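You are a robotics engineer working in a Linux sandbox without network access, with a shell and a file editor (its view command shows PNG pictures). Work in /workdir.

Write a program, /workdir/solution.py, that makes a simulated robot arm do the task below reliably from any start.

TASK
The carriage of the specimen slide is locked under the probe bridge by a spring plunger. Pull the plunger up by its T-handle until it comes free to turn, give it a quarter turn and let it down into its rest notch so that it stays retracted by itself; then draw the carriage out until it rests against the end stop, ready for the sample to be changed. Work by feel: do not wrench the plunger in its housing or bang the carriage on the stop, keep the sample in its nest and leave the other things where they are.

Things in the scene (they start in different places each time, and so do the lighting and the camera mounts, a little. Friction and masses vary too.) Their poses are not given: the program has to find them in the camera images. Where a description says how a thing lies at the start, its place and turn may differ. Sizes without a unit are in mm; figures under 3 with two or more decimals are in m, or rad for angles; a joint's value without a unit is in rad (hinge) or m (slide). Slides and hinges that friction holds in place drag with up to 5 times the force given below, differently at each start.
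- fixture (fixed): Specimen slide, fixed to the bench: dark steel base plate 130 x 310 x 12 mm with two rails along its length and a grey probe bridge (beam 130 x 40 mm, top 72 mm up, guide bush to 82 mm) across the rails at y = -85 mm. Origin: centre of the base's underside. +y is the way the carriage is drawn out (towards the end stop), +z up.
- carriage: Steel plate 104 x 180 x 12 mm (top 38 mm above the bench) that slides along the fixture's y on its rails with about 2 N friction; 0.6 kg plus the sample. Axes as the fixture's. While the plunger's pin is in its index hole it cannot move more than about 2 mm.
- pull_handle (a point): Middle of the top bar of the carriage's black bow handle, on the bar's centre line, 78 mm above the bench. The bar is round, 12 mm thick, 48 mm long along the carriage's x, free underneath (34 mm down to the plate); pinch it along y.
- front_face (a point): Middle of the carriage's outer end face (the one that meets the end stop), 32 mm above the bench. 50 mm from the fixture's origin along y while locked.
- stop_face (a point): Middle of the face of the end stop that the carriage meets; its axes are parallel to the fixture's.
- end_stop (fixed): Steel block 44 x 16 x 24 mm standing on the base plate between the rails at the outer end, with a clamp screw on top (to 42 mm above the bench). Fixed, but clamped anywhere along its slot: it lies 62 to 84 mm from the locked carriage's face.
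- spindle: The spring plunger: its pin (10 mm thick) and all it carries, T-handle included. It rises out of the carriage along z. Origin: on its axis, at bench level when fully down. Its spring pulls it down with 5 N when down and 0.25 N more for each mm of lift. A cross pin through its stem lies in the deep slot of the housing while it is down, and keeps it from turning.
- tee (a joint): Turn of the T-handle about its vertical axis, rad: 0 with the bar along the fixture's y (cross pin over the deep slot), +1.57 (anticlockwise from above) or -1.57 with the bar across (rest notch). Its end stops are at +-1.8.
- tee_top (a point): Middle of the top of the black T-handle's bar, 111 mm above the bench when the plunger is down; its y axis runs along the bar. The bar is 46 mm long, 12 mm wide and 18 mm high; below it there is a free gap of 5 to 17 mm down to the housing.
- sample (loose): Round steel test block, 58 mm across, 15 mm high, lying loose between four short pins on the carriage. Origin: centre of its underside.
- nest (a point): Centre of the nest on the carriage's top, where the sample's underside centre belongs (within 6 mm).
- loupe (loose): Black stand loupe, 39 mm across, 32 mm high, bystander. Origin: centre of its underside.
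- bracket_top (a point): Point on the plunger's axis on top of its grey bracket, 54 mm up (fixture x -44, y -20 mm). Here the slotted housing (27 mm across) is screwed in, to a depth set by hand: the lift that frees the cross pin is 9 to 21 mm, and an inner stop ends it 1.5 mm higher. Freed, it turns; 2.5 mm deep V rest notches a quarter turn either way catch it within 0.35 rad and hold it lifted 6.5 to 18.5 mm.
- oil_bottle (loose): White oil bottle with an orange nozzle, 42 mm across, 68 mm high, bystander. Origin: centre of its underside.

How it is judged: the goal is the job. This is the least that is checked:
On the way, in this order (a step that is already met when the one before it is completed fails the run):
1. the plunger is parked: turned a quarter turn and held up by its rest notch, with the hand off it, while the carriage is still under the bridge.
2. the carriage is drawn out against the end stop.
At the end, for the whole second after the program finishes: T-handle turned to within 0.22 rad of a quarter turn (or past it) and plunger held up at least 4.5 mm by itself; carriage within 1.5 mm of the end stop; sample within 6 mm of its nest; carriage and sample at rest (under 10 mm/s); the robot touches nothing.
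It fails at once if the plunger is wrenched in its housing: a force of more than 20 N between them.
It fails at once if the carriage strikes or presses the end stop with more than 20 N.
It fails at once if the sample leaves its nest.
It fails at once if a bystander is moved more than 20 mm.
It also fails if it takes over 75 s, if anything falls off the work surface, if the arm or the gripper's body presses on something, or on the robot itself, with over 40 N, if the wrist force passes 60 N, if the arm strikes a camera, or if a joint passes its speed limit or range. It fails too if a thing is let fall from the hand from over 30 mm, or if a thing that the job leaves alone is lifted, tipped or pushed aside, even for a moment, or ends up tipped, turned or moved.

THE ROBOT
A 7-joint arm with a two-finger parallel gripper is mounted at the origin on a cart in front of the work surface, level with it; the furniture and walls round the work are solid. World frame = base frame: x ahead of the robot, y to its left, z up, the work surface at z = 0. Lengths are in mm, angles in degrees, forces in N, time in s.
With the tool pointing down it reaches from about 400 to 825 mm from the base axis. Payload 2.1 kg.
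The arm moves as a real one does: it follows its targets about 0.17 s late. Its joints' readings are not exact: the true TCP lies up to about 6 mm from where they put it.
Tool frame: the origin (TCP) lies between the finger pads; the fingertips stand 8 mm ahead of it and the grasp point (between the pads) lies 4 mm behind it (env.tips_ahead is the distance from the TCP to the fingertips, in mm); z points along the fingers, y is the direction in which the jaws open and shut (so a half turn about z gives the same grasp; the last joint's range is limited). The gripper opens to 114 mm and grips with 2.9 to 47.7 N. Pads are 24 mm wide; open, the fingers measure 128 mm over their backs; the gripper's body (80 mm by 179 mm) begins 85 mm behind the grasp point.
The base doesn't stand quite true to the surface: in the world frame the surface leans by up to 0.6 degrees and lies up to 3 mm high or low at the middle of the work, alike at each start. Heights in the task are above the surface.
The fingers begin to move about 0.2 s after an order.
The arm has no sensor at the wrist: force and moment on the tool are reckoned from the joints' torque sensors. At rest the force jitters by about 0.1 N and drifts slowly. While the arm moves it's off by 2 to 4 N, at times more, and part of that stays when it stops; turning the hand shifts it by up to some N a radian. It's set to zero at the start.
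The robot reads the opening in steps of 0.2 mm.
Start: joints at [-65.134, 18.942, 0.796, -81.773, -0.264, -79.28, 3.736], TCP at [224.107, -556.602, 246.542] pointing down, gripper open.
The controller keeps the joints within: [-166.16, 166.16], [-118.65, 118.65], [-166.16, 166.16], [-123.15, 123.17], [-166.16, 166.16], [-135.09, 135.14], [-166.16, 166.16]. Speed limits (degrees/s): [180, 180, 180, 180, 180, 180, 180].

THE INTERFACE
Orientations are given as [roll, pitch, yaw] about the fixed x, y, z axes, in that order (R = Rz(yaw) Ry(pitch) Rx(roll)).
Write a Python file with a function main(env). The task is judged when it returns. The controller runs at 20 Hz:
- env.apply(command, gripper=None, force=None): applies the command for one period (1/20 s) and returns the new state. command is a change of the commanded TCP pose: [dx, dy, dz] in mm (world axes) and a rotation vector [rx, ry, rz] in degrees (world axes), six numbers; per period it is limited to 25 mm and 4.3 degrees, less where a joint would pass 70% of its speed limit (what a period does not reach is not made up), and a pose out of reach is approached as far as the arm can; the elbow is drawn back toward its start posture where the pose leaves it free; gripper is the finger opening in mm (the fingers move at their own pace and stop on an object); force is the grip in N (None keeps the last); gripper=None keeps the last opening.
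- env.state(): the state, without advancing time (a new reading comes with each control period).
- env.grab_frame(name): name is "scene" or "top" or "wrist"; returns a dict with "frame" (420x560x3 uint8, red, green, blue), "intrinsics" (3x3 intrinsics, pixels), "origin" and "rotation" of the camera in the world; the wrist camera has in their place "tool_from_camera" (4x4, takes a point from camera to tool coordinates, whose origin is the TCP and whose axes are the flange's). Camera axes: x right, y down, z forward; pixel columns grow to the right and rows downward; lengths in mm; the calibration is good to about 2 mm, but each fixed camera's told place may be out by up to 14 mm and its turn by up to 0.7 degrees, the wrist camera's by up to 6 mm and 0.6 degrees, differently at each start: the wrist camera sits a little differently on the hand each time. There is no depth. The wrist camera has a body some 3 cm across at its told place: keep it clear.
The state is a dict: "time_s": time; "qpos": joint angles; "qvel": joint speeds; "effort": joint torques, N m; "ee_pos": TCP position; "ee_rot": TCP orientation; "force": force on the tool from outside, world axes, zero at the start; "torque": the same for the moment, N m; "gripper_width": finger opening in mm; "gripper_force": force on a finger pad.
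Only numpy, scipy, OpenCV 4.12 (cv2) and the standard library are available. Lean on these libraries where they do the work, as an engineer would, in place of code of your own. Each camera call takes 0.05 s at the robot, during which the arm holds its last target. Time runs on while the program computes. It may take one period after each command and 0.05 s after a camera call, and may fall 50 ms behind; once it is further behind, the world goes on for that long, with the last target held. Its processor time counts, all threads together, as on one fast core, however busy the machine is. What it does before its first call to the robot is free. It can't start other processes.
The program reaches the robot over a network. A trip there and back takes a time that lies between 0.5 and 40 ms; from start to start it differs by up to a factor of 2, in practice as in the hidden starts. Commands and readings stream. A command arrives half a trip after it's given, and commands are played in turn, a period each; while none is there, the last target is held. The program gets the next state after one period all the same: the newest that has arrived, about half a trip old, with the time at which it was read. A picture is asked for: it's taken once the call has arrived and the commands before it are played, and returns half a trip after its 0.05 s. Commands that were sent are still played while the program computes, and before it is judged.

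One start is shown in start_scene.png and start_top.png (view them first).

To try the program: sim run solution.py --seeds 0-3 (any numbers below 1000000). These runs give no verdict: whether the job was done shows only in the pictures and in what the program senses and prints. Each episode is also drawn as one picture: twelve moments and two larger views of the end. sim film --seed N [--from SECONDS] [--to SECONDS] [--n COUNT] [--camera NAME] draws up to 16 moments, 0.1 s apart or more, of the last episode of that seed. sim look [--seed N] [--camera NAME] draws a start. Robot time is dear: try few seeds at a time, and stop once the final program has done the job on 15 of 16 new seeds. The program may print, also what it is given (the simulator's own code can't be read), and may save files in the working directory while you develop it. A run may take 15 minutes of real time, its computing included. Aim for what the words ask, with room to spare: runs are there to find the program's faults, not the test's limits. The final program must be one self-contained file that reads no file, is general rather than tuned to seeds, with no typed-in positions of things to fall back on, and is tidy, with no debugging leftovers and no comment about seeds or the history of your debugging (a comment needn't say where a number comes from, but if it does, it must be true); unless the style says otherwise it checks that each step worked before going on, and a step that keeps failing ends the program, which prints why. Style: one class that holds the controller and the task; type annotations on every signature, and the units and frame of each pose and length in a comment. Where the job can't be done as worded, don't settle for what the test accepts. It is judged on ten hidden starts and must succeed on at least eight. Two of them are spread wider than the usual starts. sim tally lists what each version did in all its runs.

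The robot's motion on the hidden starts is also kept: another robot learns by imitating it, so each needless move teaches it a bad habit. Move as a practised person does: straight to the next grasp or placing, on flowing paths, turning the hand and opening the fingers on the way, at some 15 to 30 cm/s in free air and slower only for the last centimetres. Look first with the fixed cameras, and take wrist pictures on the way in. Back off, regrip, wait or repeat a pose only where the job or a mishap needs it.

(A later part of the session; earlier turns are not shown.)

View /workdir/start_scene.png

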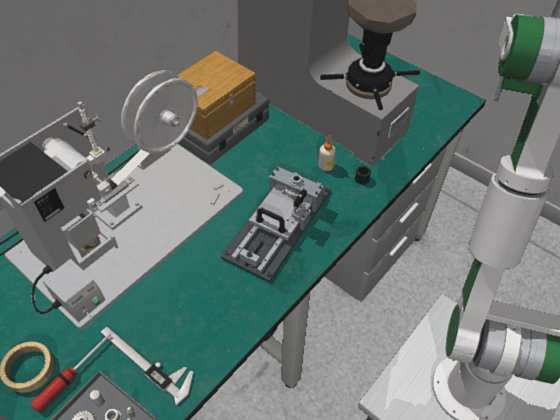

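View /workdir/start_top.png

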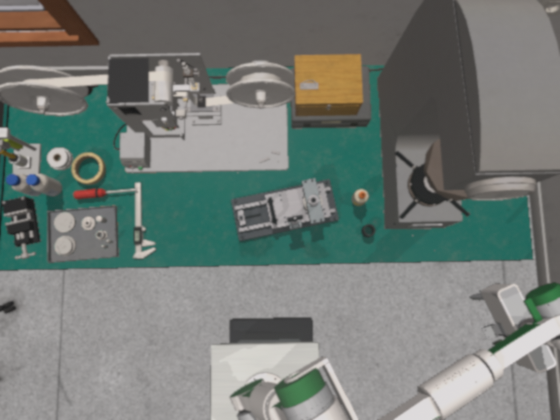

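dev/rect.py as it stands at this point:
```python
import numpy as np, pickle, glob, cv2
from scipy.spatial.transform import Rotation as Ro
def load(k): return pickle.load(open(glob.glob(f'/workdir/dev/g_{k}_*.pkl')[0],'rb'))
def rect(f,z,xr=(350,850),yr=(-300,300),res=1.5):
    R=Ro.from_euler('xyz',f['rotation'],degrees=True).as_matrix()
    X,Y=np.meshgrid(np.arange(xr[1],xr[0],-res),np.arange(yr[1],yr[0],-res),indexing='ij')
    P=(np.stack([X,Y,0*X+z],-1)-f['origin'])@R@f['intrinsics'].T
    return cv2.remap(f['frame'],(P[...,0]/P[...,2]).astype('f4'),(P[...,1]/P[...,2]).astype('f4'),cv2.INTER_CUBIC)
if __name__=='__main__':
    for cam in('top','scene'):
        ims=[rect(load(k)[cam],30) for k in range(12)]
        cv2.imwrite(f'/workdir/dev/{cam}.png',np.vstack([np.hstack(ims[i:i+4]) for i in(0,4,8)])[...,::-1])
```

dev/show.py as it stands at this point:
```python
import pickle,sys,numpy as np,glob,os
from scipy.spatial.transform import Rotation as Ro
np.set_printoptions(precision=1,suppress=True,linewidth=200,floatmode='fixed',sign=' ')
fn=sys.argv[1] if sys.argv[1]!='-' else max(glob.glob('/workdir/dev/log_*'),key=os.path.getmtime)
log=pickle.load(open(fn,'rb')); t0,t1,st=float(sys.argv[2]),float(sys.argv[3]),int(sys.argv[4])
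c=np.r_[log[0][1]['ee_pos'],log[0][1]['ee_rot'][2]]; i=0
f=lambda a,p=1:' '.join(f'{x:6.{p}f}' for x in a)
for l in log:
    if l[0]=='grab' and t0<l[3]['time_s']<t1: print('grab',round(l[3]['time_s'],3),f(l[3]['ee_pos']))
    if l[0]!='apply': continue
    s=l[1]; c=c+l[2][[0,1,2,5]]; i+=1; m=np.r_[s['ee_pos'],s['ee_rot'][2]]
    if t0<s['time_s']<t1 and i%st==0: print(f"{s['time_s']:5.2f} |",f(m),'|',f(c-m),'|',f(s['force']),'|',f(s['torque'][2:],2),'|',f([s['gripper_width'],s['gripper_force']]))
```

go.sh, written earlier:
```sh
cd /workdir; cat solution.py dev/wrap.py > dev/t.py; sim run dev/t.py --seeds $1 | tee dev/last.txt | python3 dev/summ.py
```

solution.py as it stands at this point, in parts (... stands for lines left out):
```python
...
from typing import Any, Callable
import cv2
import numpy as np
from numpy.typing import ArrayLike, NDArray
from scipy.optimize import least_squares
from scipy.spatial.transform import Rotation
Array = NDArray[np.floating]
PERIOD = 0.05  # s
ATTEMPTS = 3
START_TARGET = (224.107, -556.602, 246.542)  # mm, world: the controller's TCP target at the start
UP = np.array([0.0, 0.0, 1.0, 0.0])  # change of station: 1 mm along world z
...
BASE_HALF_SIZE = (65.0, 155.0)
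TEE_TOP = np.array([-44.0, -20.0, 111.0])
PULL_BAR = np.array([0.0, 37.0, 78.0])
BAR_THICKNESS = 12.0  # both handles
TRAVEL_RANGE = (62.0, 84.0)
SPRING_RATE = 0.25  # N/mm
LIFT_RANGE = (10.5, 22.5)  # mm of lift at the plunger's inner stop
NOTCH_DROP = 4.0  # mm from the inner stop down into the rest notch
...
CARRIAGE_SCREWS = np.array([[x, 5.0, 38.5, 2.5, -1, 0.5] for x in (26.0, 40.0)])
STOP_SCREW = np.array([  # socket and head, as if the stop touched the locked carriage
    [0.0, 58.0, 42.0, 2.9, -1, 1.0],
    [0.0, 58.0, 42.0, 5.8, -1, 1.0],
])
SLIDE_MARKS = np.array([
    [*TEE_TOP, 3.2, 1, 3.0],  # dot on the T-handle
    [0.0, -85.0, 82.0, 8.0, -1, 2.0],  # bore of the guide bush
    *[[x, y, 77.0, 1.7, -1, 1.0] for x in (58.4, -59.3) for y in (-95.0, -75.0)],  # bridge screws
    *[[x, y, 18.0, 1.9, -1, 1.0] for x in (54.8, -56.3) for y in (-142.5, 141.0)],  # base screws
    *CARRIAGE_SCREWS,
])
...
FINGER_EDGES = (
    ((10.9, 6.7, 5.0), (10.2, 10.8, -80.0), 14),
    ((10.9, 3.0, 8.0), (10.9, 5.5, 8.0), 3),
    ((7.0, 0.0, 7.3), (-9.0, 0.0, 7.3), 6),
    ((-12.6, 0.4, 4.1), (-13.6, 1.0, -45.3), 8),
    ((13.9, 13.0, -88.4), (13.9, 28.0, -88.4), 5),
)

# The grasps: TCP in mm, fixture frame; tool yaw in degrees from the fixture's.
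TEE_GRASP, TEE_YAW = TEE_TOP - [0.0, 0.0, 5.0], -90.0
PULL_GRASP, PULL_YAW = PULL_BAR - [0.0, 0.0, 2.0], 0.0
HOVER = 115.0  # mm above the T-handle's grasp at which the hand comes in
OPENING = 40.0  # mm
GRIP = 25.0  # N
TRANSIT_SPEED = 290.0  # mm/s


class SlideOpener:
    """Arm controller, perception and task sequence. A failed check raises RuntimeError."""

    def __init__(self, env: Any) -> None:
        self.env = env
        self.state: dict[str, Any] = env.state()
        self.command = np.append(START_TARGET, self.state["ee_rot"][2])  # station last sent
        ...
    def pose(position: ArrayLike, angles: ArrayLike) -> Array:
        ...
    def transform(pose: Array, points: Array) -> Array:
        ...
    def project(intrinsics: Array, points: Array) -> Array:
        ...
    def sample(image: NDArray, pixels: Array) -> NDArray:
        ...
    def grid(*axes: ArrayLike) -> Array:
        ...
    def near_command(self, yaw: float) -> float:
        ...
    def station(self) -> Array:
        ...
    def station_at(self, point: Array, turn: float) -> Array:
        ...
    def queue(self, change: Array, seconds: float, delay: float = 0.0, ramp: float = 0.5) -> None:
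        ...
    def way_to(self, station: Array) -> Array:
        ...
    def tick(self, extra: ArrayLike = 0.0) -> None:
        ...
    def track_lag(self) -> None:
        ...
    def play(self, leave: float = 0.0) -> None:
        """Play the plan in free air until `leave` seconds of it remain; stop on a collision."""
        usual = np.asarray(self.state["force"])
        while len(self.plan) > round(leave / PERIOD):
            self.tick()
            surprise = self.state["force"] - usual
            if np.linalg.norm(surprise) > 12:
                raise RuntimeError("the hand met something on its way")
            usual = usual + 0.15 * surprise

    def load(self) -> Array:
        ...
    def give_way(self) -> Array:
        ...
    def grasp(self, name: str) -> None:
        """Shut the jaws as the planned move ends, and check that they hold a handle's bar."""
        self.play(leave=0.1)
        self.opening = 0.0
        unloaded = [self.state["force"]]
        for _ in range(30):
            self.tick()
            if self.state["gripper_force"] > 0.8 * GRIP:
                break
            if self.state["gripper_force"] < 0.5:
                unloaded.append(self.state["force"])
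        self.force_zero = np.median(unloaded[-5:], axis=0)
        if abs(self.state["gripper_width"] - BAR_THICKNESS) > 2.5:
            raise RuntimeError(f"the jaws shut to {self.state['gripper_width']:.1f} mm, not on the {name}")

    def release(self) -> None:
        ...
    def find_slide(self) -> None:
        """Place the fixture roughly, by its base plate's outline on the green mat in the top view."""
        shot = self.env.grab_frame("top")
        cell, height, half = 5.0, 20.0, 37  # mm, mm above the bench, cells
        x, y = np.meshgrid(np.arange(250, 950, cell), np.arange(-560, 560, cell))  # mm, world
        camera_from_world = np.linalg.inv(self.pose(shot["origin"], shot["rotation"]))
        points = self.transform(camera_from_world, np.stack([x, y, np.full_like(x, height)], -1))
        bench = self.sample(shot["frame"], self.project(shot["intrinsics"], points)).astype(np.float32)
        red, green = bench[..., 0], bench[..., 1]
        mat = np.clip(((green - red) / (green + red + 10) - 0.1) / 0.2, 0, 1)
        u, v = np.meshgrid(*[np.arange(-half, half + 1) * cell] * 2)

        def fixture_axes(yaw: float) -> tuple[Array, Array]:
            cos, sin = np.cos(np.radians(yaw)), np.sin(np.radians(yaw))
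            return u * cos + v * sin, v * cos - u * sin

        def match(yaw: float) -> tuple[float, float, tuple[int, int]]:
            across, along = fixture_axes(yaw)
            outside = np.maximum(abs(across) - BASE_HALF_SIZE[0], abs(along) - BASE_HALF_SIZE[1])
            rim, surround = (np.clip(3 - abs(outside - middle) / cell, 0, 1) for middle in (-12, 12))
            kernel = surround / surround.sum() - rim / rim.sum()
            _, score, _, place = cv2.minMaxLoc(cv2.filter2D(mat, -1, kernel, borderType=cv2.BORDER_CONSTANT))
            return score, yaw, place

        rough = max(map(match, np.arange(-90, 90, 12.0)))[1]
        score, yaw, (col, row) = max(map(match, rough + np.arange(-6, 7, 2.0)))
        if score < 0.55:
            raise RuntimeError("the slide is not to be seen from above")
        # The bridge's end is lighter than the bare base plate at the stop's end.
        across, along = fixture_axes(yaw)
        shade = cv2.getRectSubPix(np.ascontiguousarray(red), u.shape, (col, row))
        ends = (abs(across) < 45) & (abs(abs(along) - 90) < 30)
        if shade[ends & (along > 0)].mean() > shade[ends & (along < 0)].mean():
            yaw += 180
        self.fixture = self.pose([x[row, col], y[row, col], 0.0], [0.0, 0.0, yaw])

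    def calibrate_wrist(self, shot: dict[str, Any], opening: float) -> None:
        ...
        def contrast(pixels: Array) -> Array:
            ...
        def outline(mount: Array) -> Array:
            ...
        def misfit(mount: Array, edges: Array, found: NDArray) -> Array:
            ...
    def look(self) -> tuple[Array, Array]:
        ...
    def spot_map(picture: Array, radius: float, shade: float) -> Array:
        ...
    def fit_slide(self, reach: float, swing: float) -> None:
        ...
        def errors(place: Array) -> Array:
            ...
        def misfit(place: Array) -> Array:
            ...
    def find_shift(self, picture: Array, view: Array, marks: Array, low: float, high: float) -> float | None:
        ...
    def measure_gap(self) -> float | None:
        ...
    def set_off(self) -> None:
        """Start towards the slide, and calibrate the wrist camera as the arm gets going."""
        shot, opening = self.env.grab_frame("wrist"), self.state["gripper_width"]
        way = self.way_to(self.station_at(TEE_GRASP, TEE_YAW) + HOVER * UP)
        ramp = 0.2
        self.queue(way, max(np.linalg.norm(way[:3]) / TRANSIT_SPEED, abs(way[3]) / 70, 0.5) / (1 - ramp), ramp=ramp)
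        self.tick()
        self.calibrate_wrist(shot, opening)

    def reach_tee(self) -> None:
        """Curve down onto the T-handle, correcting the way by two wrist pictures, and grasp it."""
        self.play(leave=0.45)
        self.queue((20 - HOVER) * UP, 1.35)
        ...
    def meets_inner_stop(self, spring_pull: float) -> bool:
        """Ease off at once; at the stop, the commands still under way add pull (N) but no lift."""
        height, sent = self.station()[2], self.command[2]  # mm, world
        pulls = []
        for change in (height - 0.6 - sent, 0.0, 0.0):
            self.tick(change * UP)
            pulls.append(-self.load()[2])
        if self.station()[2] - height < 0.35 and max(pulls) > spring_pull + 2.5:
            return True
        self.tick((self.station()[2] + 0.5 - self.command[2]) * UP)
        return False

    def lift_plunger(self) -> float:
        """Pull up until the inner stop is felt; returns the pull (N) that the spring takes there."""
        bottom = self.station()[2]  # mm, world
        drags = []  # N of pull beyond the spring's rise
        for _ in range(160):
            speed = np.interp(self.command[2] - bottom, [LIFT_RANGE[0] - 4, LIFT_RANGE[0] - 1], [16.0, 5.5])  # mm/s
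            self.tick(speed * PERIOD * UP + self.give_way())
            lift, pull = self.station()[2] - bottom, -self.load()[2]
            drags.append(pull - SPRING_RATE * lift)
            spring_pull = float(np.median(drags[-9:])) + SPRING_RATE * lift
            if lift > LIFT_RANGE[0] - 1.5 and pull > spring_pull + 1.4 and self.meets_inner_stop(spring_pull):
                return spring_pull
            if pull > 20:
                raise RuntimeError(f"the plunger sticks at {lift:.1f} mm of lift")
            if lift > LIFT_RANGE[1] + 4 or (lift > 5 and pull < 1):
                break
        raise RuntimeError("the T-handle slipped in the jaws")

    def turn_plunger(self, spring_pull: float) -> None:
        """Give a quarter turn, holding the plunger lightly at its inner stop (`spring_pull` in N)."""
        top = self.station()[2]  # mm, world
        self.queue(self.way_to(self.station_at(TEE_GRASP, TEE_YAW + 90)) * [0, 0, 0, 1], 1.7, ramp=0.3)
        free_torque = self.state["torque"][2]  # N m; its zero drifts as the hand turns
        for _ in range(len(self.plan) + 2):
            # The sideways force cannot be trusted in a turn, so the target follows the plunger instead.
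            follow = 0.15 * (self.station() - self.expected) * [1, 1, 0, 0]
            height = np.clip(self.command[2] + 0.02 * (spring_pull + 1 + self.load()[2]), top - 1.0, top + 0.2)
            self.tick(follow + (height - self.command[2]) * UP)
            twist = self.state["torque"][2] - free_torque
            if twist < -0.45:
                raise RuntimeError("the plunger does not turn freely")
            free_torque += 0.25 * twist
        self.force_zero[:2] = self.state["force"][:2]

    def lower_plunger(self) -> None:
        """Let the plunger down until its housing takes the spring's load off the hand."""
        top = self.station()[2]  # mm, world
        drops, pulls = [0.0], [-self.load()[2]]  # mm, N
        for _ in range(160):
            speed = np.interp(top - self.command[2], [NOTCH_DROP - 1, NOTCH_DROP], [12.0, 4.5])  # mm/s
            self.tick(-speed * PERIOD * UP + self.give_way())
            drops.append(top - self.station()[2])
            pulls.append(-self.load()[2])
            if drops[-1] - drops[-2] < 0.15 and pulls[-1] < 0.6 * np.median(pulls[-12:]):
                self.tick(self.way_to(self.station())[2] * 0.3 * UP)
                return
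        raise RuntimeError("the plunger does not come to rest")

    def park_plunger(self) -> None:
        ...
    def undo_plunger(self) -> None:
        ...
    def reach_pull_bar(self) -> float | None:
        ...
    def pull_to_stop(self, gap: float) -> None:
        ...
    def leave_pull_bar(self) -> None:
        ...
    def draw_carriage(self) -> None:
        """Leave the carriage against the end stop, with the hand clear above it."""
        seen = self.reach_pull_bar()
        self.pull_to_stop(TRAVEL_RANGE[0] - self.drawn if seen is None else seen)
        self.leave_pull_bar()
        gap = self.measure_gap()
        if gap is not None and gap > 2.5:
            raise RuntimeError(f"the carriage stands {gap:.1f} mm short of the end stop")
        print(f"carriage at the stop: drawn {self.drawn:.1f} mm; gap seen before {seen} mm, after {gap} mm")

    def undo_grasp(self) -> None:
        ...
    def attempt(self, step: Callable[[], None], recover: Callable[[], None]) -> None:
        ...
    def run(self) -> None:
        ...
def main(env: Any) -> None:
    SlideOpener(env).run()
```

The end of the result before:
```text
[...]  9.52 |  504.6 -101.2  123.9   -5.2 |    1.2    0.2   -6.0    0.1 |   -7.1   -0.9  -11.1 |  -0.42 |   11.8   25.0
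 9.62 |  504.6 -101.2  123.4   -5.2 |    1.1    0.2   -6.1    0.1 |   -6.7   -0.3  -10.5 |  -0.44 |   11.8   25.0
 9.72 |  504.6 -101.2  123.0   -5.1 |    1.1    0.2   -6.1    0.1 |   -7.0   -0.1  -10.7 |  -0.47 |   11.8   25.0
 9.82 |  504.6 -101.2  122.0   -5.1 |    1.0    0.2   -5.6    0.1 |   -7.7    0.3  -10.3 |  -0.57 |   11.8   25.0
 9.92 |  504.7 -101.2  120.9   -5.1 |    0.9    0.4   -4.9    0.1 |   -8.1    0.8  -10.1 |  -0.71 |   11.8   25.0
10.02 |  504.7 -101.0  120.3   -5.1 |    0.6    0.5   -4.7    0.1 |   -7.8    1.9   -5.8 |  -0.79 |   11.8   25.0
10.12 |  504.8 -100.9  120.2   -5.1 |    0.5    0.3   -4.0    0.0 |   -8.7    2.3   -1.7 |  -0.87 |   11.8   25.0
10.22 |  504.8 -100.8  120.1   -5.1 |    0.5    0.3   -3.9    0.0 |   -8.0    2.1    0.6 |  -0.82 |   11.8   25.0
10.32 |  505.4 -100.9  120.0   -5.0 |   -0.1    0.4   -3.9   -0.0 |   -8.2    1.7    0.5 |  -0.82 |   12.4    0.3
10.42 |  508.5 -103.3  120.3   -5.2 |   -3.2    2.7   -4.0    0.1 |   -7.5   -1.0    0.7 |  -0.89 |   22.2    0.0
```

```bash
cd /workdir; python3 - <<'E'
s=open('solution.py').read()
a=s.index("        drops, pulls = [0.0]"); b=s.index('        raise RuntimeError("the plunger does not come')
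s=s[:a]+'''        pulls = []  # N
        for _ in range(160):
            speed = np.interp(top - self.command[2], [NOTCH_DROP - 1, NOTCH_DROP], [12.0, 4.5])  # mm/s
            self.tick(-speed * PERIOD * UP + self.give_way())
            pulls.append(-self.load()[2])
            low_enough = top - self.station()[2] > NOTCH_DROP - 0.7
            if pulls[-1] < 0.5 or (low_enough and pulls[-1] < np.median(pulls[-6:]) - 1.5):
                self.tick(1.1 * UP)  # takes back the arm's lag, which would press on the housing
                return
'''+s[b:]
s=s.replace("top - 1.0, top + 0.2","top - 1.3, top + 0.2").replace("height - 0.6 - sent","height - 0.8 - sent").replace("[16.0, 5.5]","[16.0, 5.0]")
open('solution.py','w').write(s)
E
cd dev; python3 - <<'E'
import sys; sys.path.insert(0,'/workdir')
import numpy as np,cv2,re
from rect import load
src=open('/workdir/solution.py').read().replace("        if score < 0.55:","        self.score=score\n        if score < -1:")
ns={}; exec(src,ns); O=ns['SlideOpener']
class E:
    def __init__(s,d): s.d=d
    def state(s): return s.d['state']
    def grab_frame(s,n): return s.d[n]
for k in range(12):
    d=load(k); o=O(E(d)); o.find_slide(); s1=o.score; f=d['top']
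    P=o.transform(np.linalg.inv(o.pose(f['origin'],f['rotation']))@o.fixture,np.array([[-85,-175,20],[85,-175,20],[85,175,20],[-85,175,20.]]))
    f['frame']=f['frame'].copy(); cv2.fillPoly(f['frame'],[o.project(f['intrinsics'],P).astype('i4')],(25,110,95)); o.find_slide(); print(round(s1,2),round(o.score,2),o.fixture[:2,3])
f=load(2)['top']; print(f['origin'],f['rotation']); cv2.imwrite('w.png',np.hstack([cv2.resize(f['frame'][:320,300:],None,fx=3,fy=3,interpolation=cv2.INTER_CUBIC),cv2.resize(load(2)['scene']['frame'][:320,220:480],None,fx=3,fy=3,interpolation=cv2.INTER_CUBIC)])[...,::-1])
E
cd ..; sim film --seed 3 --from 0.8 --to 3.5 --n 9 --camera top
```

View /workdir/dev/w.png

```text
0.88 0.42 [ 640. -435.]
0.86 0.45 [ 625. -415.]
0.88 0.44 [ 640. -445.]
0.86 0.42 [ 645. -430.]
0.86 0.42 [ 630. -435.]
0.85 0.41 [ 620. -430.]
0.87 0.46 [ 640. -440.]
0.88 0.41 [ 640. -435.]
0.89 0.45 [ 650. -430.]
0.88 0.44 [ 635. -445.]
0.88 0.46 [ 630. -425.]
0.87 0.46 [ 620. -430.]
[ 354.16264941  -45.05573086 1415.79558044] [-173.07533216   -0.22522216  -90.69323518]
picture: /workdir/pics/part_0_3.png
```

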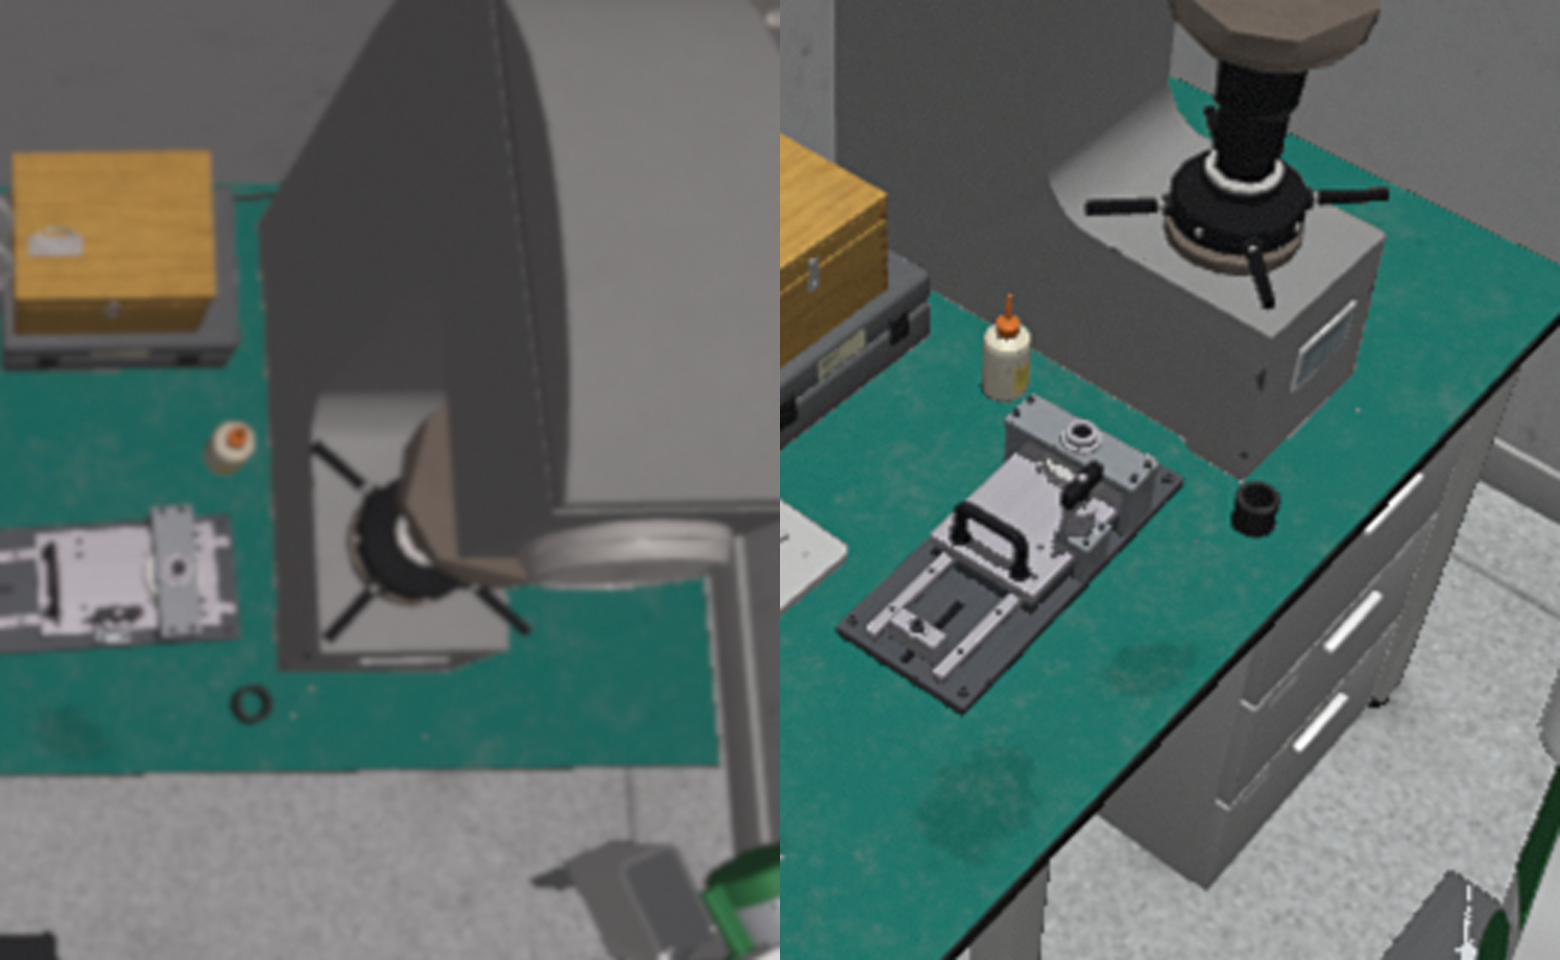

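```bash
cd /workdir; python3 - <<'E'
s=open('solution.py').read()
a=s.index("        ramp = 0.2\n"); b=s.index("        self.tick()\n        self.calibrate_wrist")
s=s[:a]+'''        ramp = 0.2
        seconds = max(np.linalg.norm(way[:3]) / TRANSIT_SPEED, abs(way[3]) / 70, 0.5) / (1 - ramp)
        self.queue(way, seconds, ramp=ramp)
        # A way that runs far out bows towards the robot, clear of the tall things on the bench.
        middle = (self.command + way / 2) * [1, 1, 0, 0]
        bow = middle * min(TRANSIT_RADIUS / np.linalg.norm(middle) - 1, 0)
        self.queue(bow, seconds / 2)
        self.queue(-bow, seconds / 2, delay=seconds / 2)
'''+s[b:]
s=s.replace("TRANSIT_SPEED = 290.0  # mm/s\n","TRANSIT_SPEED = 280.0  # mm/s\nTRANSIT_RADIUS = 480.0  # mm from the base axis, at most, halfway to the slide\n")
s=s.replace('''        print(f"carriage at the stop: drawn {self.drawn:.1f} mm; gap seen before {seen} mm, after {gap} mm")''','''        sight = "not seen" if gap is None else f"seen as {gap:.1f} mm"
        print(f"carriage at the end stop: drawn {self.drawn:.1f} mm, gap {sight}")''')
open('solution.py','w').write(s)
E
bash dev/go.sh 3,10-14 2>&1 | head -60
```

```text
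seed 3: ran (16.41 s)
  peaks : {'wrist_N': 14.67, 'joint_speed': 0.41}
    plunger parked: lifted 17.0 mm, turned 90 degrees, rests 13.0 mm up
    carriage at the end stop: drawn 71.6 mm, gap seen as 0.4 mm
    log_3541_14157.pkl
  T: t=4.0-9.8 w=11.8 slide=11.0 peak=14.5 turnpull=10.8..12.8 sag=0.05 latlift=4.3 latlow=7.3 push=-6.4 jump=11.3 tw=0.07
  C: t=12.0-14.3 w=11.4 v_hit=13 slide=1.8 max=5.4 press=7.3 atrel=2.1 back=0.04 side=1.6 fz=7.8 after=0.3..9.4 grasps=2 q4=-101 q7=73 maxcpu=0.041
seed 10: ran (15.42 s)
  peaks : {'wrist_N': 13.59, 'joint_speed': 0.41}
    plunger parked: lifted 14.8 mm, turned 90 degrees, rests 10.7 mm up
    carriage at the end stop: drawn 65.0 mm, gap seen as -1.0 mm
    log_3405_14168.pkl
  T: t=4.0-8.9 w=11.8 slide=11.9 peak=16.2 turnpull=11.3..13.5 sag=0.04 latlift=2.2 latlow=3.7 push=1.3 jump=4.8 tw=0.20
  C: t=10.9-13.3 w=11.4 v_hit=12 slide=2.6 max=5.3 press=7.4 atrel=4.2 back=0.05 side=2.0 fz=4.7 after=0.6..10.3 grasps=2 q4=-109 q7=89 maxcpu=0.054
seed 11: ran (16.81 s)
  peaks : {'wrist_N': 13.68, 'joint_speed': 0.42}
    plunger parked: lifted 16.9 mm, turned 90 degrees, rests 12.9 mm up
    carriage at the end stop: drawn 82.3 mm, gap seen as 0.7 mm
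    log_3237_13860.pkl
  T: t=4.3-9.9 w=11.8 slide=11.8 peak=16.0 turnpull=11.0..12.8 sag=0.77 latlift=3.7 latlow=7.1 push=-4.7 jump=9.2 tw=0.08
  C: t=12.1-14.7 w=11.4 v_hit=11 slide=2.6 max=3.7 press=5.9 atrel=2.3 back=0.03 side=2.7 fz=7.0 after=0.1..7.0 grasps=2 q4=-115 q7=106 maxcpu=0.048
seed 12: ran (17.27 s)
  peaks : {'wrist_N': 13.96, 'joint_speed': 0.41}
    plunger parked: lifted 17.3 mm, turned 90 degrees, rests 13.2 mm up
    carriage at the end stop: drawn 67.9 mm, gap seen as -0.4 mm
    log_3276_14150.pkl
  T: t=5.0-10.9 w=11.8 slide=10.8 peak=14.3 turnpull=9.2..10.6 sag=1.17 latlift=4.0 latlow=6.5 push=1.7 jump=8.6 tw=0.20
  C: t=12.9-15.2 w=11.4 v_hit=20 slide=3.5 max=4.8 press=8.9 atrel=7.3 back=0.01 side=2.3 fz=5.5 after=0.4..11.0 grasps=2 q4=-110 q7=119 maxcpu=0.052
seed 13: ran (19.11 s)
  peaks : {'wrist_N': 14.45, 'joint_speed': 0.41}
    plunger parked: lifted 20.6 mm, turned 90 degrees, rests 16.4 mm up
    carriage at the end stop: drawn 83.7 mm, gap seen as 0.3 mm
    log_3508_13979.pkl
  T: t=5.5-12.3 w=11.8 slide=12.6 peak=16.0 turnpull=10.0..12.5 sag=1.39 latlift=3.1 latlow=7.1 push=1.2 jump=8.9 tw=0.24
  C: t=14.5-17.0 w=11.4 v_hit=25 slide=1.6 max=3.4 press=5.4 atrel=3.2 back=0.00 side=4.5 fz=8.5 after=-0.4..7.5 grasps=2 q4=-109 q7=126 maxcpu=0.040
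seed 14: ran (15.41 s)
  peaks : {'wrist_N': 14.97, 'joint_speed': 0.42}
    plunger parked: lifted 11.5 mm, turned 90 degrees, rests 7.4 mm up
    carriage at the end stop: drawn 74.1 mm, gap seen as -0.6 mm
    log_3257_13869.pkl
  T: t=4.6-8.8 w=11.8 slide=12.4 peak=17.6 turnpull=10.3..14.0 sag=0.04 latlift=2.7 latlow=4.0 push=4.9 jump=4.5 tw=0.12
  C: t=10.9-13.3 w=11.4 v_hit=12 slide=2.1 max=3.5 press=7.1 atrel=3.3 back=0.05 side=2.1 fz=5.0 after=0.5..9.0 grasps=2 q4=-115 q7=82 maxcpu=0.038
6 run
```

```bash
cd /workdir/dev; python3 show.py log_3508_13979.pkl 8.6 12.5 2; echo; python3 show.py log_3257_13869.pkl 7.9 9.0 1; echo; python3 show.py log_3541_14157.pkl 9.1 10.0 1; echo; python3 show.py log_3237_13860.pkl 9.2 10.1 1;
```

```text
 8.69 |  526.7  181.3  122.0  -99.2 |    1.5   -0.2   -1.1    0.0 |    0.6    2.2  -13.2 |  -0.32 |   11.8   25.0
 8.79 |  526.6  181.3  122.1  -99.2 |    1.6   -0.2   -3.5    0.0 |    1.1    2.0  -14.6 |  -0.35 |   11.8   25.0
 8.89 |  526.6  181.3  122.0  -99.2 |    1.5   -0.1   -3.4    0.1 |    0.2    2.2  -12.2 |  -0.29 |   11.8   25.0
 8.99 |  526.7  181.3  122.0  -99.2 |    1.3   -0.1   -3.4    0.8 |    0.1    2.1  -10.9 |  -0.34 |   11.8   25.0
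 9.09 |  526.7  181.3  122.0  -99.2 |    1.1   -0.0   -3.3    3.3 |   -0.2    2.3  -10.8 |  -0.32 |   11.8   25.0
 9.19 |  526.7  181.3  121.9  -97.7 |    1.1    0.0   -3.2    6.7 |   -1.5    2.0  -11.6 |  -0.24 |   11.8   25.0
 9.29 |  526.8  181.4  121.8  -94.6 |    1.0   -0.0   -3.0   10.2 |   -2.1    0.6  -11.1 |  -0.28 |   11.8   25.0
 9.39 |  527.0  181.5  121.5  -89.5 |    0.8   -0.1   -2.7   12.7 |   -4.0    0.7  -11.7 |  -0.23 |   11.8   25.0
 9.49 |  527.0  181.5  120.7  -83.1 |    0.9   -0.0   -1.8   13.8 |   -5.1    0.5   -9.9 |  -0.10 |   11.8   25.0
 9.59 |  527.0  181.5  120.4  -75.9 |    1.0    0.0   -1.5   14.2 |   -4.6    0.5  -10.0 |  -0.27 |   11.8   25.1
 9.69 |  526.8  181.5  120.4  -68.5 |    1.2    0.1   -1.4   14.4 |   -4.1   -1.8   -8.8 |  -0.27 |   11.8   25.1
 9.79 |  526.7  181.4  120.4  -61.0 |    1.3    0.2   -1.3   14.4 |   -5.0   -1.5   -8.8 |  -0.15 |   11.8   25.1
 9.89 |  526.6  181.3  120.4  -53.5 |    1.4    0.2   -1.1   14.4 |   -4.3   -1.8   -8.6 |  -0.21 |   11.8   25.0
 9.99 |  526.5  181.2  120.5  -45.9 |    1.4    0.3   -1.0   14.5 |   -5.2   -2.4   -9.3 |  -0.06 |   11.8   25.0
10.09 |  526.4  181.1  120.5  -38.3 |    1.4    0.3   -0.9   14.4 |   -4.5   -2.5  -10.4 |  -0.08 |   11.8   25.0
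10.19 |  526.3  180.9  120.5  -30.8 |    1.3    0.4   -0.9   13.6 |   -4.7   -2.5  -11.0 |   0.01 |   11.8   25.0
10.29 |  526.2  180.7  120.5  -23.7 |    1.2    0.4   -0.9   11.3 |   -4.2   -2.5  -10.3 |   0.01 |   11.8   25.0
10.39 |  526.3  180.5  120.6  -17.7 |    1.1    0.3   -1.0    7.8 |   -3.8   -4.0  -10.0 |   0.24 |   11.8   25.0
10.49 |  526.2  180.4  120.7  -13.5 |    1.1    0.3   -1.1    4.4 |   -3.1   -4.5  -10.7 |   0.35 |   11.8   25.0
10.59 |  526.2  180.4  120.7  -11.2 |    1.0    0.2   -1.1    2.0 |   -2.5   -4.8  -10.3 |   0.41 |   11.8   25.0
10.69 |  526.1  180.3  120.7  -10.1 |    1.1    0.2   -1.7    1.0 |   -2.0   -3.9  -10.9 |   0.36 |   11.8   25.0
10.79 |  526.1  180.2  120.7   -9.7 |    1.2    0.3   -2.9    0.5 |   -2.0   -3.4  -11.3 |   0.32 |   11.8   25.0
10.89 |  526.2  180.2  120.7   -9.5 |    1.1    0.3   -4.1    0.4 |   -1.9   -3.2  -11.3 |   0.26 |   11.8   25.0
10.99 |  526.2  180.2  120.7   -9.4 |    1.0    0.3   -5.3    0.3 |   -2.0   -3.2  -10.9 |   0.23 |   11.8   25.0
11.09 |  526.3  180.1  120.7   -9.4 |    1.0    0.4   -6.4    0.3 |   -2.7   -3.0  -10.9 |   0.22 |   11.8   25.0
11.19 |  526.4  180.2  120.2   -9.4 |    0.9    0.4   -6.5    0.3 |   -2.9   -3.3  -10.5 |   0.26 |   11.8   25.0
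11.29 |  526.3  180.2  119.5   -9.4 |    0.9    0.4   -6.2    0.3 |   -3.2   -2.6  -10.1 |   0.17 |   11.8   25.0
11.39 |  526.3  180.1  118.8   -9.4 |    1.0    0.4   -6.0    0.3 |   -3.1   -2.9  -10.1 |   0.22 |   11.8   25.0
11.49 |  526.2  180.1  118.2   -9.4 |    1.0    0.4   -5.8    0.3 |   -3.6   -3.0   -9.2 |   0.25 |   11.8   25.0
11.59 |  526.2  180.2  118.0   -9.4 |    1.0    0.4   -6.0    0.3 |   -3.6   -3.0   -6.2 |   0.27 |   11.8   25.0
11.69 |  526.2  180.1  117.9   -9.4 |    0.9    0.4   -6.4    0.2 |   -3.6   -3.0   -3.7 |   0.32 |   11.8   25.0
11.79 |  526.2  180.1  117.9   -9.4 |    0.9    0.4   -6.8    0.2 |   -3.5   -3.2   -1.3 |   0.34 |   11.8   25.0
11.89 |  526.2  180.2  117.9   -9.4 |    0.7    0.4   -7.3    0.2 |   -3.6   -3.4   -0.7 |   0.35 |   11.8   25.0
11.99 |  526.2  180.1  117.9   -9.4 |    0.6    0.4   -7.7    0.2 |   -4.1   -3.5    0.7 |   0.34 |   11.8   25.0
12.09 |  526.2  180.1  117.9   -9.4 |    0.5    0.4   -6.8    0.2 |   -4.5   -3.7    1.7 |   0.36 |   11.8   25.0
12.19 |  526.2  180.1  117.9   -9.4 |    0.5    0.5   -6.8    0.2 |   -4.4   -3.7    0.8 |   0.35 |   11.8   25.0
12.29 |  526.2  180.2  117.9   -9.4 |    0.5    0.4   -6.9    0.2 |   -3.9   -3.3   -0.0 |   0.35 |   11.8   25.0
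12.39 |  532.8  180.9  119.7   -9.4 |   -6.0   -0.3   -8.7    0.2 |    1.2   -1.9    0.5 |   0.25 |   17.3    0.0
12.49 |  533.2  179.9  119.4   -9.5 |   -6.5    0.7   -7.2    0.4 |    2.7   -2.1    0.5 |   0.21 |   29.8    0.0

 7.92 |  453.1  -28.7  116.0   10.9 |    1.1    0.1   -4.5    0.5 |   -0.5    0.9   -8.9 |  -0.11 |   11.8   25.0
 7.97 |  453.1  -28.7  115.8   11.1 |    1.1    0.2   -5.0    0.4 |    0.0    1.2   -9.1 |  -0.17 |   11.8   25.0
 8.02 |  453.0  -28.7  115.5   11.2 |    1.2    0.2   -5.3    0.3 |   -0.2    1.4   -8.9 |  -0.18 |   11.8   25.0
 8.07 |  453.0  -28.7  115.2   11.2 |    1.2    0.2   -5.6    0.2 |   -0.0    1.4   -8.5 |  -0.20 |   11.8   25.0
 8.12 |  452.9  -28.7  115.0   11.3 |    1.3    0.2   -5.6    0.2 |   -0.4    1.6   -8.3 |  -0.19 |   11.8   25.0
 8.17 |  452.9  -28.7  114.7   11.3 |    1.3    0.2   -5.6    0.1 |   -0.4    1.7   -7.9 |  -0.21 |   11.8   25.0
 8.22 |  452.8  -28.7  114.4   11.3 |    1.3    0.2   -5.5    0.1 |   -0.1    1.7   -8.2 |  -0.22 |   11.8   25.0
 8.27 |  452.8  -28.7  113.9   11.4 |    1.4    0.2   -5.2    0.1 |   -1.2    1.5   -8.2 |  -0.14 |   11.8   25.0
 8.32 |  452.8  -28.8  113.4   11.4 |    1.4    0.2   -4.9    0.1 |   -1.6    1.6   -7.4 |  -0.12 |   11.8   25.0
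 8.37 |  452.9  -28.7  112.9   11.4 |    1.3    0.2   -4.7    0.1 |   -2.1    1.4   -6.6 |  -0.07 |   11.8   25.0
 8.42 |  452.9  -28.7  112.4   11.4 |    1.2    0.2   -4.4    0.1 |   -1.9    1.1   -6.5 |  -0.08 |   11.8   25.0
 8.47 |  452.9  -28.7  112.0   11.4 |    1.1    0.2   -4.2    0.1 |   -2.4    1.7   -6.3 |  -0.07 |   11.8   25.0
 8.52 |  452.9  -28.7  111.9   11.4 |    0.9    0.1   -4.4    0.1 |   -2.3    2.0   -2.3 |  -0.12 |   11.8   25.0
 8.57 |  452.9  -28.7  111.9   11.4 |    1.0    0.1   -3.2    0.1 |   -2.6    2.3    0.4 |  -0.12 |   11.8   25.0
 8.62 |  452.9  -28.7  111.9   11.4 |    0.9    0.1   -3.2    0.0 |   -2.9    2.1    1.6 |  -0.11 |   11.8   25.0
 8.67 |  452.9  -28.7  111.9   11.4 |    1.0    0.1   -3.2    0.0 |   -2.5    2.3    1.9 |  -0.12 |   11.8   25.0
 8.72 |  452.9  -28.6  111.8   11.4 |    1.0    0.1   -3.2    0.0 |   -2.5    2.1    2.7 |  -0.10 |   11.8   25.0
 8.77 |  452.8  -28.6  111.8   11.4 |    1.0    0.1   -3.2    0.0 |   -2.0    2.3    4.1 |  -0.11 |   11.8   25.0
 8.82 |  454.7  -28.8  111.8   11.5 |   -0.8    0.3   -3.1   -0.1 |   -0.3    1.4    0.1 |  -0.04 |   13.5    0.0
 8.87 |  457.3  -29.1  111.9   11.5 |   -3.4    0.6   -3.2   -0.0 |    1.2    1.0   -0.8 |  -0.01 |   18.4    0.0
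 8.92 |  456.4  -29.3  111.9   11.5 |   -2.5    0.7   -2.1    0.0 |   -0.1    1.2   -1.2 |  -0.06 |   24.3    0.0
 8.97 |  455.2  -29.3  111.8   11.4 |   -1.3    0.8    0.6    0.0 |    1.0    1.0   -1.8 |  -0.12 |   30.8    0.0

 9.14 |  528.9 -201.5  118.7    2.0 |    1.4   -0.2   -7.1    0.1 |   -7.4    2.7  -11.2 |  -0.03 |   11.8   25.0
 9.19 |  528.9 -201.5  118.4    2.0 |    1.4   -0.2   -7.0    0.1 |   -7.5    2.6  -11.1 |  -0.03 |   11.8   25.0
 9.24 |  528.9 -201.5  118.1    2.0 |    1.4   -0.2   -6.9    0.1 |   -7.6    2.4  -10.6 |  -0.04 |   11.8   25.0
 9.29 |  528.9 -201.4  117.8    2.0 |    1.5   -0.2   -6.8    0.0 |   -7.6    2.3  -10.6 |  -0.04 |   11.8   25.0
 9.34 |  528.9 -201.4  117.5    2.0 |    1.5   -0.2   -6.8    0.0 |   -7.9    2.3  -10.7 |  -0.04 |   11.8   25.0
 9.39 |  528.8 -201.5  117.2    2.0 |    1.5   -0.2   -6.6    0.1 |   -7.5    2.4  -11.0 |  -0.04 |   11.8   25.0
 9.44 |  528.8 -201.5  116.9    2.0 |    1.5   -0.1   -6.6    0.1 |   -7.3    2.5  -10.5 |  -0.03 |   11.8   25.0
 9.49 |  528.9 -201.5  116.4    2.0 |    1.5   -0.2   -6.3    0.0 |   -7.3    2.1   -9.8 |  -0.05 |   11.8   25.0
 9.54 |  528.9 -201.5  115.8    2.0 |    1.5   -0.2   -6.0    0.0 |   -7.0    2.1   -8.2 |  -0.04 |   11.8   25.0
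 9.59 |  528.9 -201.5  115.8    2.0 |    1.5   -0.2   -4.8    0.0 |   -7.9    2.4   -6.9 |  -0.04 |   11.8   25.0
 9.64 |  528.9 -201.4  115.8    2.1 |    1.4   -0.2   -4.8    0.0 |   -8.0    2.6   -7.0 |  -0.03 |   11.8   25.0
 9.69 |  528.9 -201.4  115.8    2.1 |    1.4   -0.2   -4.8    0.0 |   -7.8    2.5   -7.6 |  -0.03 |   11.8   25.0
 9.74 |  528.9 -201.5  115.8    2.1 |    1.4   -0.2   -4.8    0.0 |   -7.8    2.4   -8.1 |  -0.04 |   11.8   25.0
 9.79 |  528.9 -201.4  115.8    2.1 |    1.4   -0.2   -4.8    0.0 |   -7.7    2.4   -8.1 |  -0.04 |   11.8   25.0
 9.84 |  530.8 -201.8  116.4    2.1 |   -0.4    0.1   -5.4   -0.0 |   -5.7    2.7   -4.3 |  -0.01 |   12.9    1.3
 9.89 |  536.0 -203.3  119.1    2.3 |   -5.7    1.7   -8.2   -0.2 |   -2.5   -1.5   -0.3 |  -0.05 |   17.3    0.0
 9.94 |  540.0 -203.7  120.6    2.4 |   -9.7    2.0   -9.5   -0.4 |   -1.4   -0.7    0.8 |  -0.03 |   23.3    0.0
 9.99 |  538.2 -203.1  120.5    2.4 |   -7.9    1.5   -8.3   -0.4 |   -2.0   -0.1   -0.4 |  -0.01 |   29.8    0.0

 9.24 |  454.9  -63.6  116.8  -17.3 |    0.9   -0.0   -6.1    0.2 |   -4.1    0.6   -8.4 |  -0.05 |   11.8   25.0
 9.29 |  454.9  -63.6  116.5  -17.3 |    0.9   -0.0   -6.1    0.2 |   -3.7    0.7   -8.4 |  -0.04 |   11.8   25.0
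 9.34 |  455.0  -63.6  116.2  -17.3 |    0.9   -0.0   -6.0    0.2 |   -3.8    1.0   -8.0 |  -0.03 |   11.8   25.0
 9.39 |  454.9  -63.7  116.0  -17.3 |    0.9   -0.0   -6.0    0.2 |   -4.0    1.2   -7.7 |  -0.01 |   11.8   25.0
 9.44 |  454.9  -63.6  115.8  -17.3 |    0.9   -0.0   -6.0    0.2 |   -4.2    1.3   -7.5 |  -0.02 |   11.8   25.0
 9.49 |  454.9  -63.6  115.5  -17.3 |    0.9   -0.0   -6.0    0.2 |   -4.2    1.2   -7.8 |  -0.03 |   11.8   25.0
 9.54 |  454.9  -63.6  115.3  -17.3 |    0.9   -0.1   -6.0    0.2 |   -4.3    1.1   -7.9 |  -0.01 |   11.8   25.0
 9.59 |  454.9  -63.6  115.1  -17.3 |    0.9   -0.1   -6.0    0.2 |   -4.1    0.9   -7.6 |  -0.02 |   11.8   25.0
 9.64 |  455.0  -63.6  114.9  -17.3 |    0.9   -0.1   -6.0    0.2 |   -4.0    1.3   -5.9 |  -0.01 |   11.8   25.0
 9.69 |  455.0  -63.5  114.9  -17.2 |    0.8   -0.2   -4.9    0.1 |   -4.5    1.4   -4.1 |   0.01 |   11.8   25.0
 9.74 |  455.0  -63.5  114.8  -17.2 |    0.8   -0.2   -4.9    0.1 |   -4.1    1.6   -3.3 |   0.02 |   11.8   25.0
 9.79 |  454.9  -63.5  114.8  -17.2 |    0.9   -0.2   -4.9    0.1 |   -3.8    1.5   -3.8 |   0.02 |   11.8   25.0
 9.84 |  454.9  -63.5  114.8  -17.2 |    0.9   -0.2   -4.9    0.1 |   -3.8    1.5   -4.8 |   0.03 |   11.8   25.0
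 9.89 |  454.9  -63.5  114.8  -17.2 |    0.9   -0.2   -4.9    0.1 |   -3.9    1.5   -4.3 |   0.01 |   11.8   25.0
 9.94 |  457.2  -63.8  115.2  -17.2 |   -1.4    0.1   -5.3    0.1 |   -0.6    0.5   -0.3 |  -0.00 |   12.9    0.0
 9.99 |  464.0  -64.2  117.4  -17.0 |   -8.2    0.6   -7.4   -0.1 |    3.6    0.1    0.7 |   0.05 |   17.3    0.0
10.04 |  462.7  -63.5  117.6  -16.9 |   -6.9   -0.2   -7.5   -0.2 |    1.4    1.0    0.9 |   0.07 |   23.3    0.0
10.09 |  460.3  -62.9  117.3  -16.9 |   -4.5   -0.8   -6.1   -0.2 |    2.5    0.4    1.4 |   0.03 |   29.8    0.0
```

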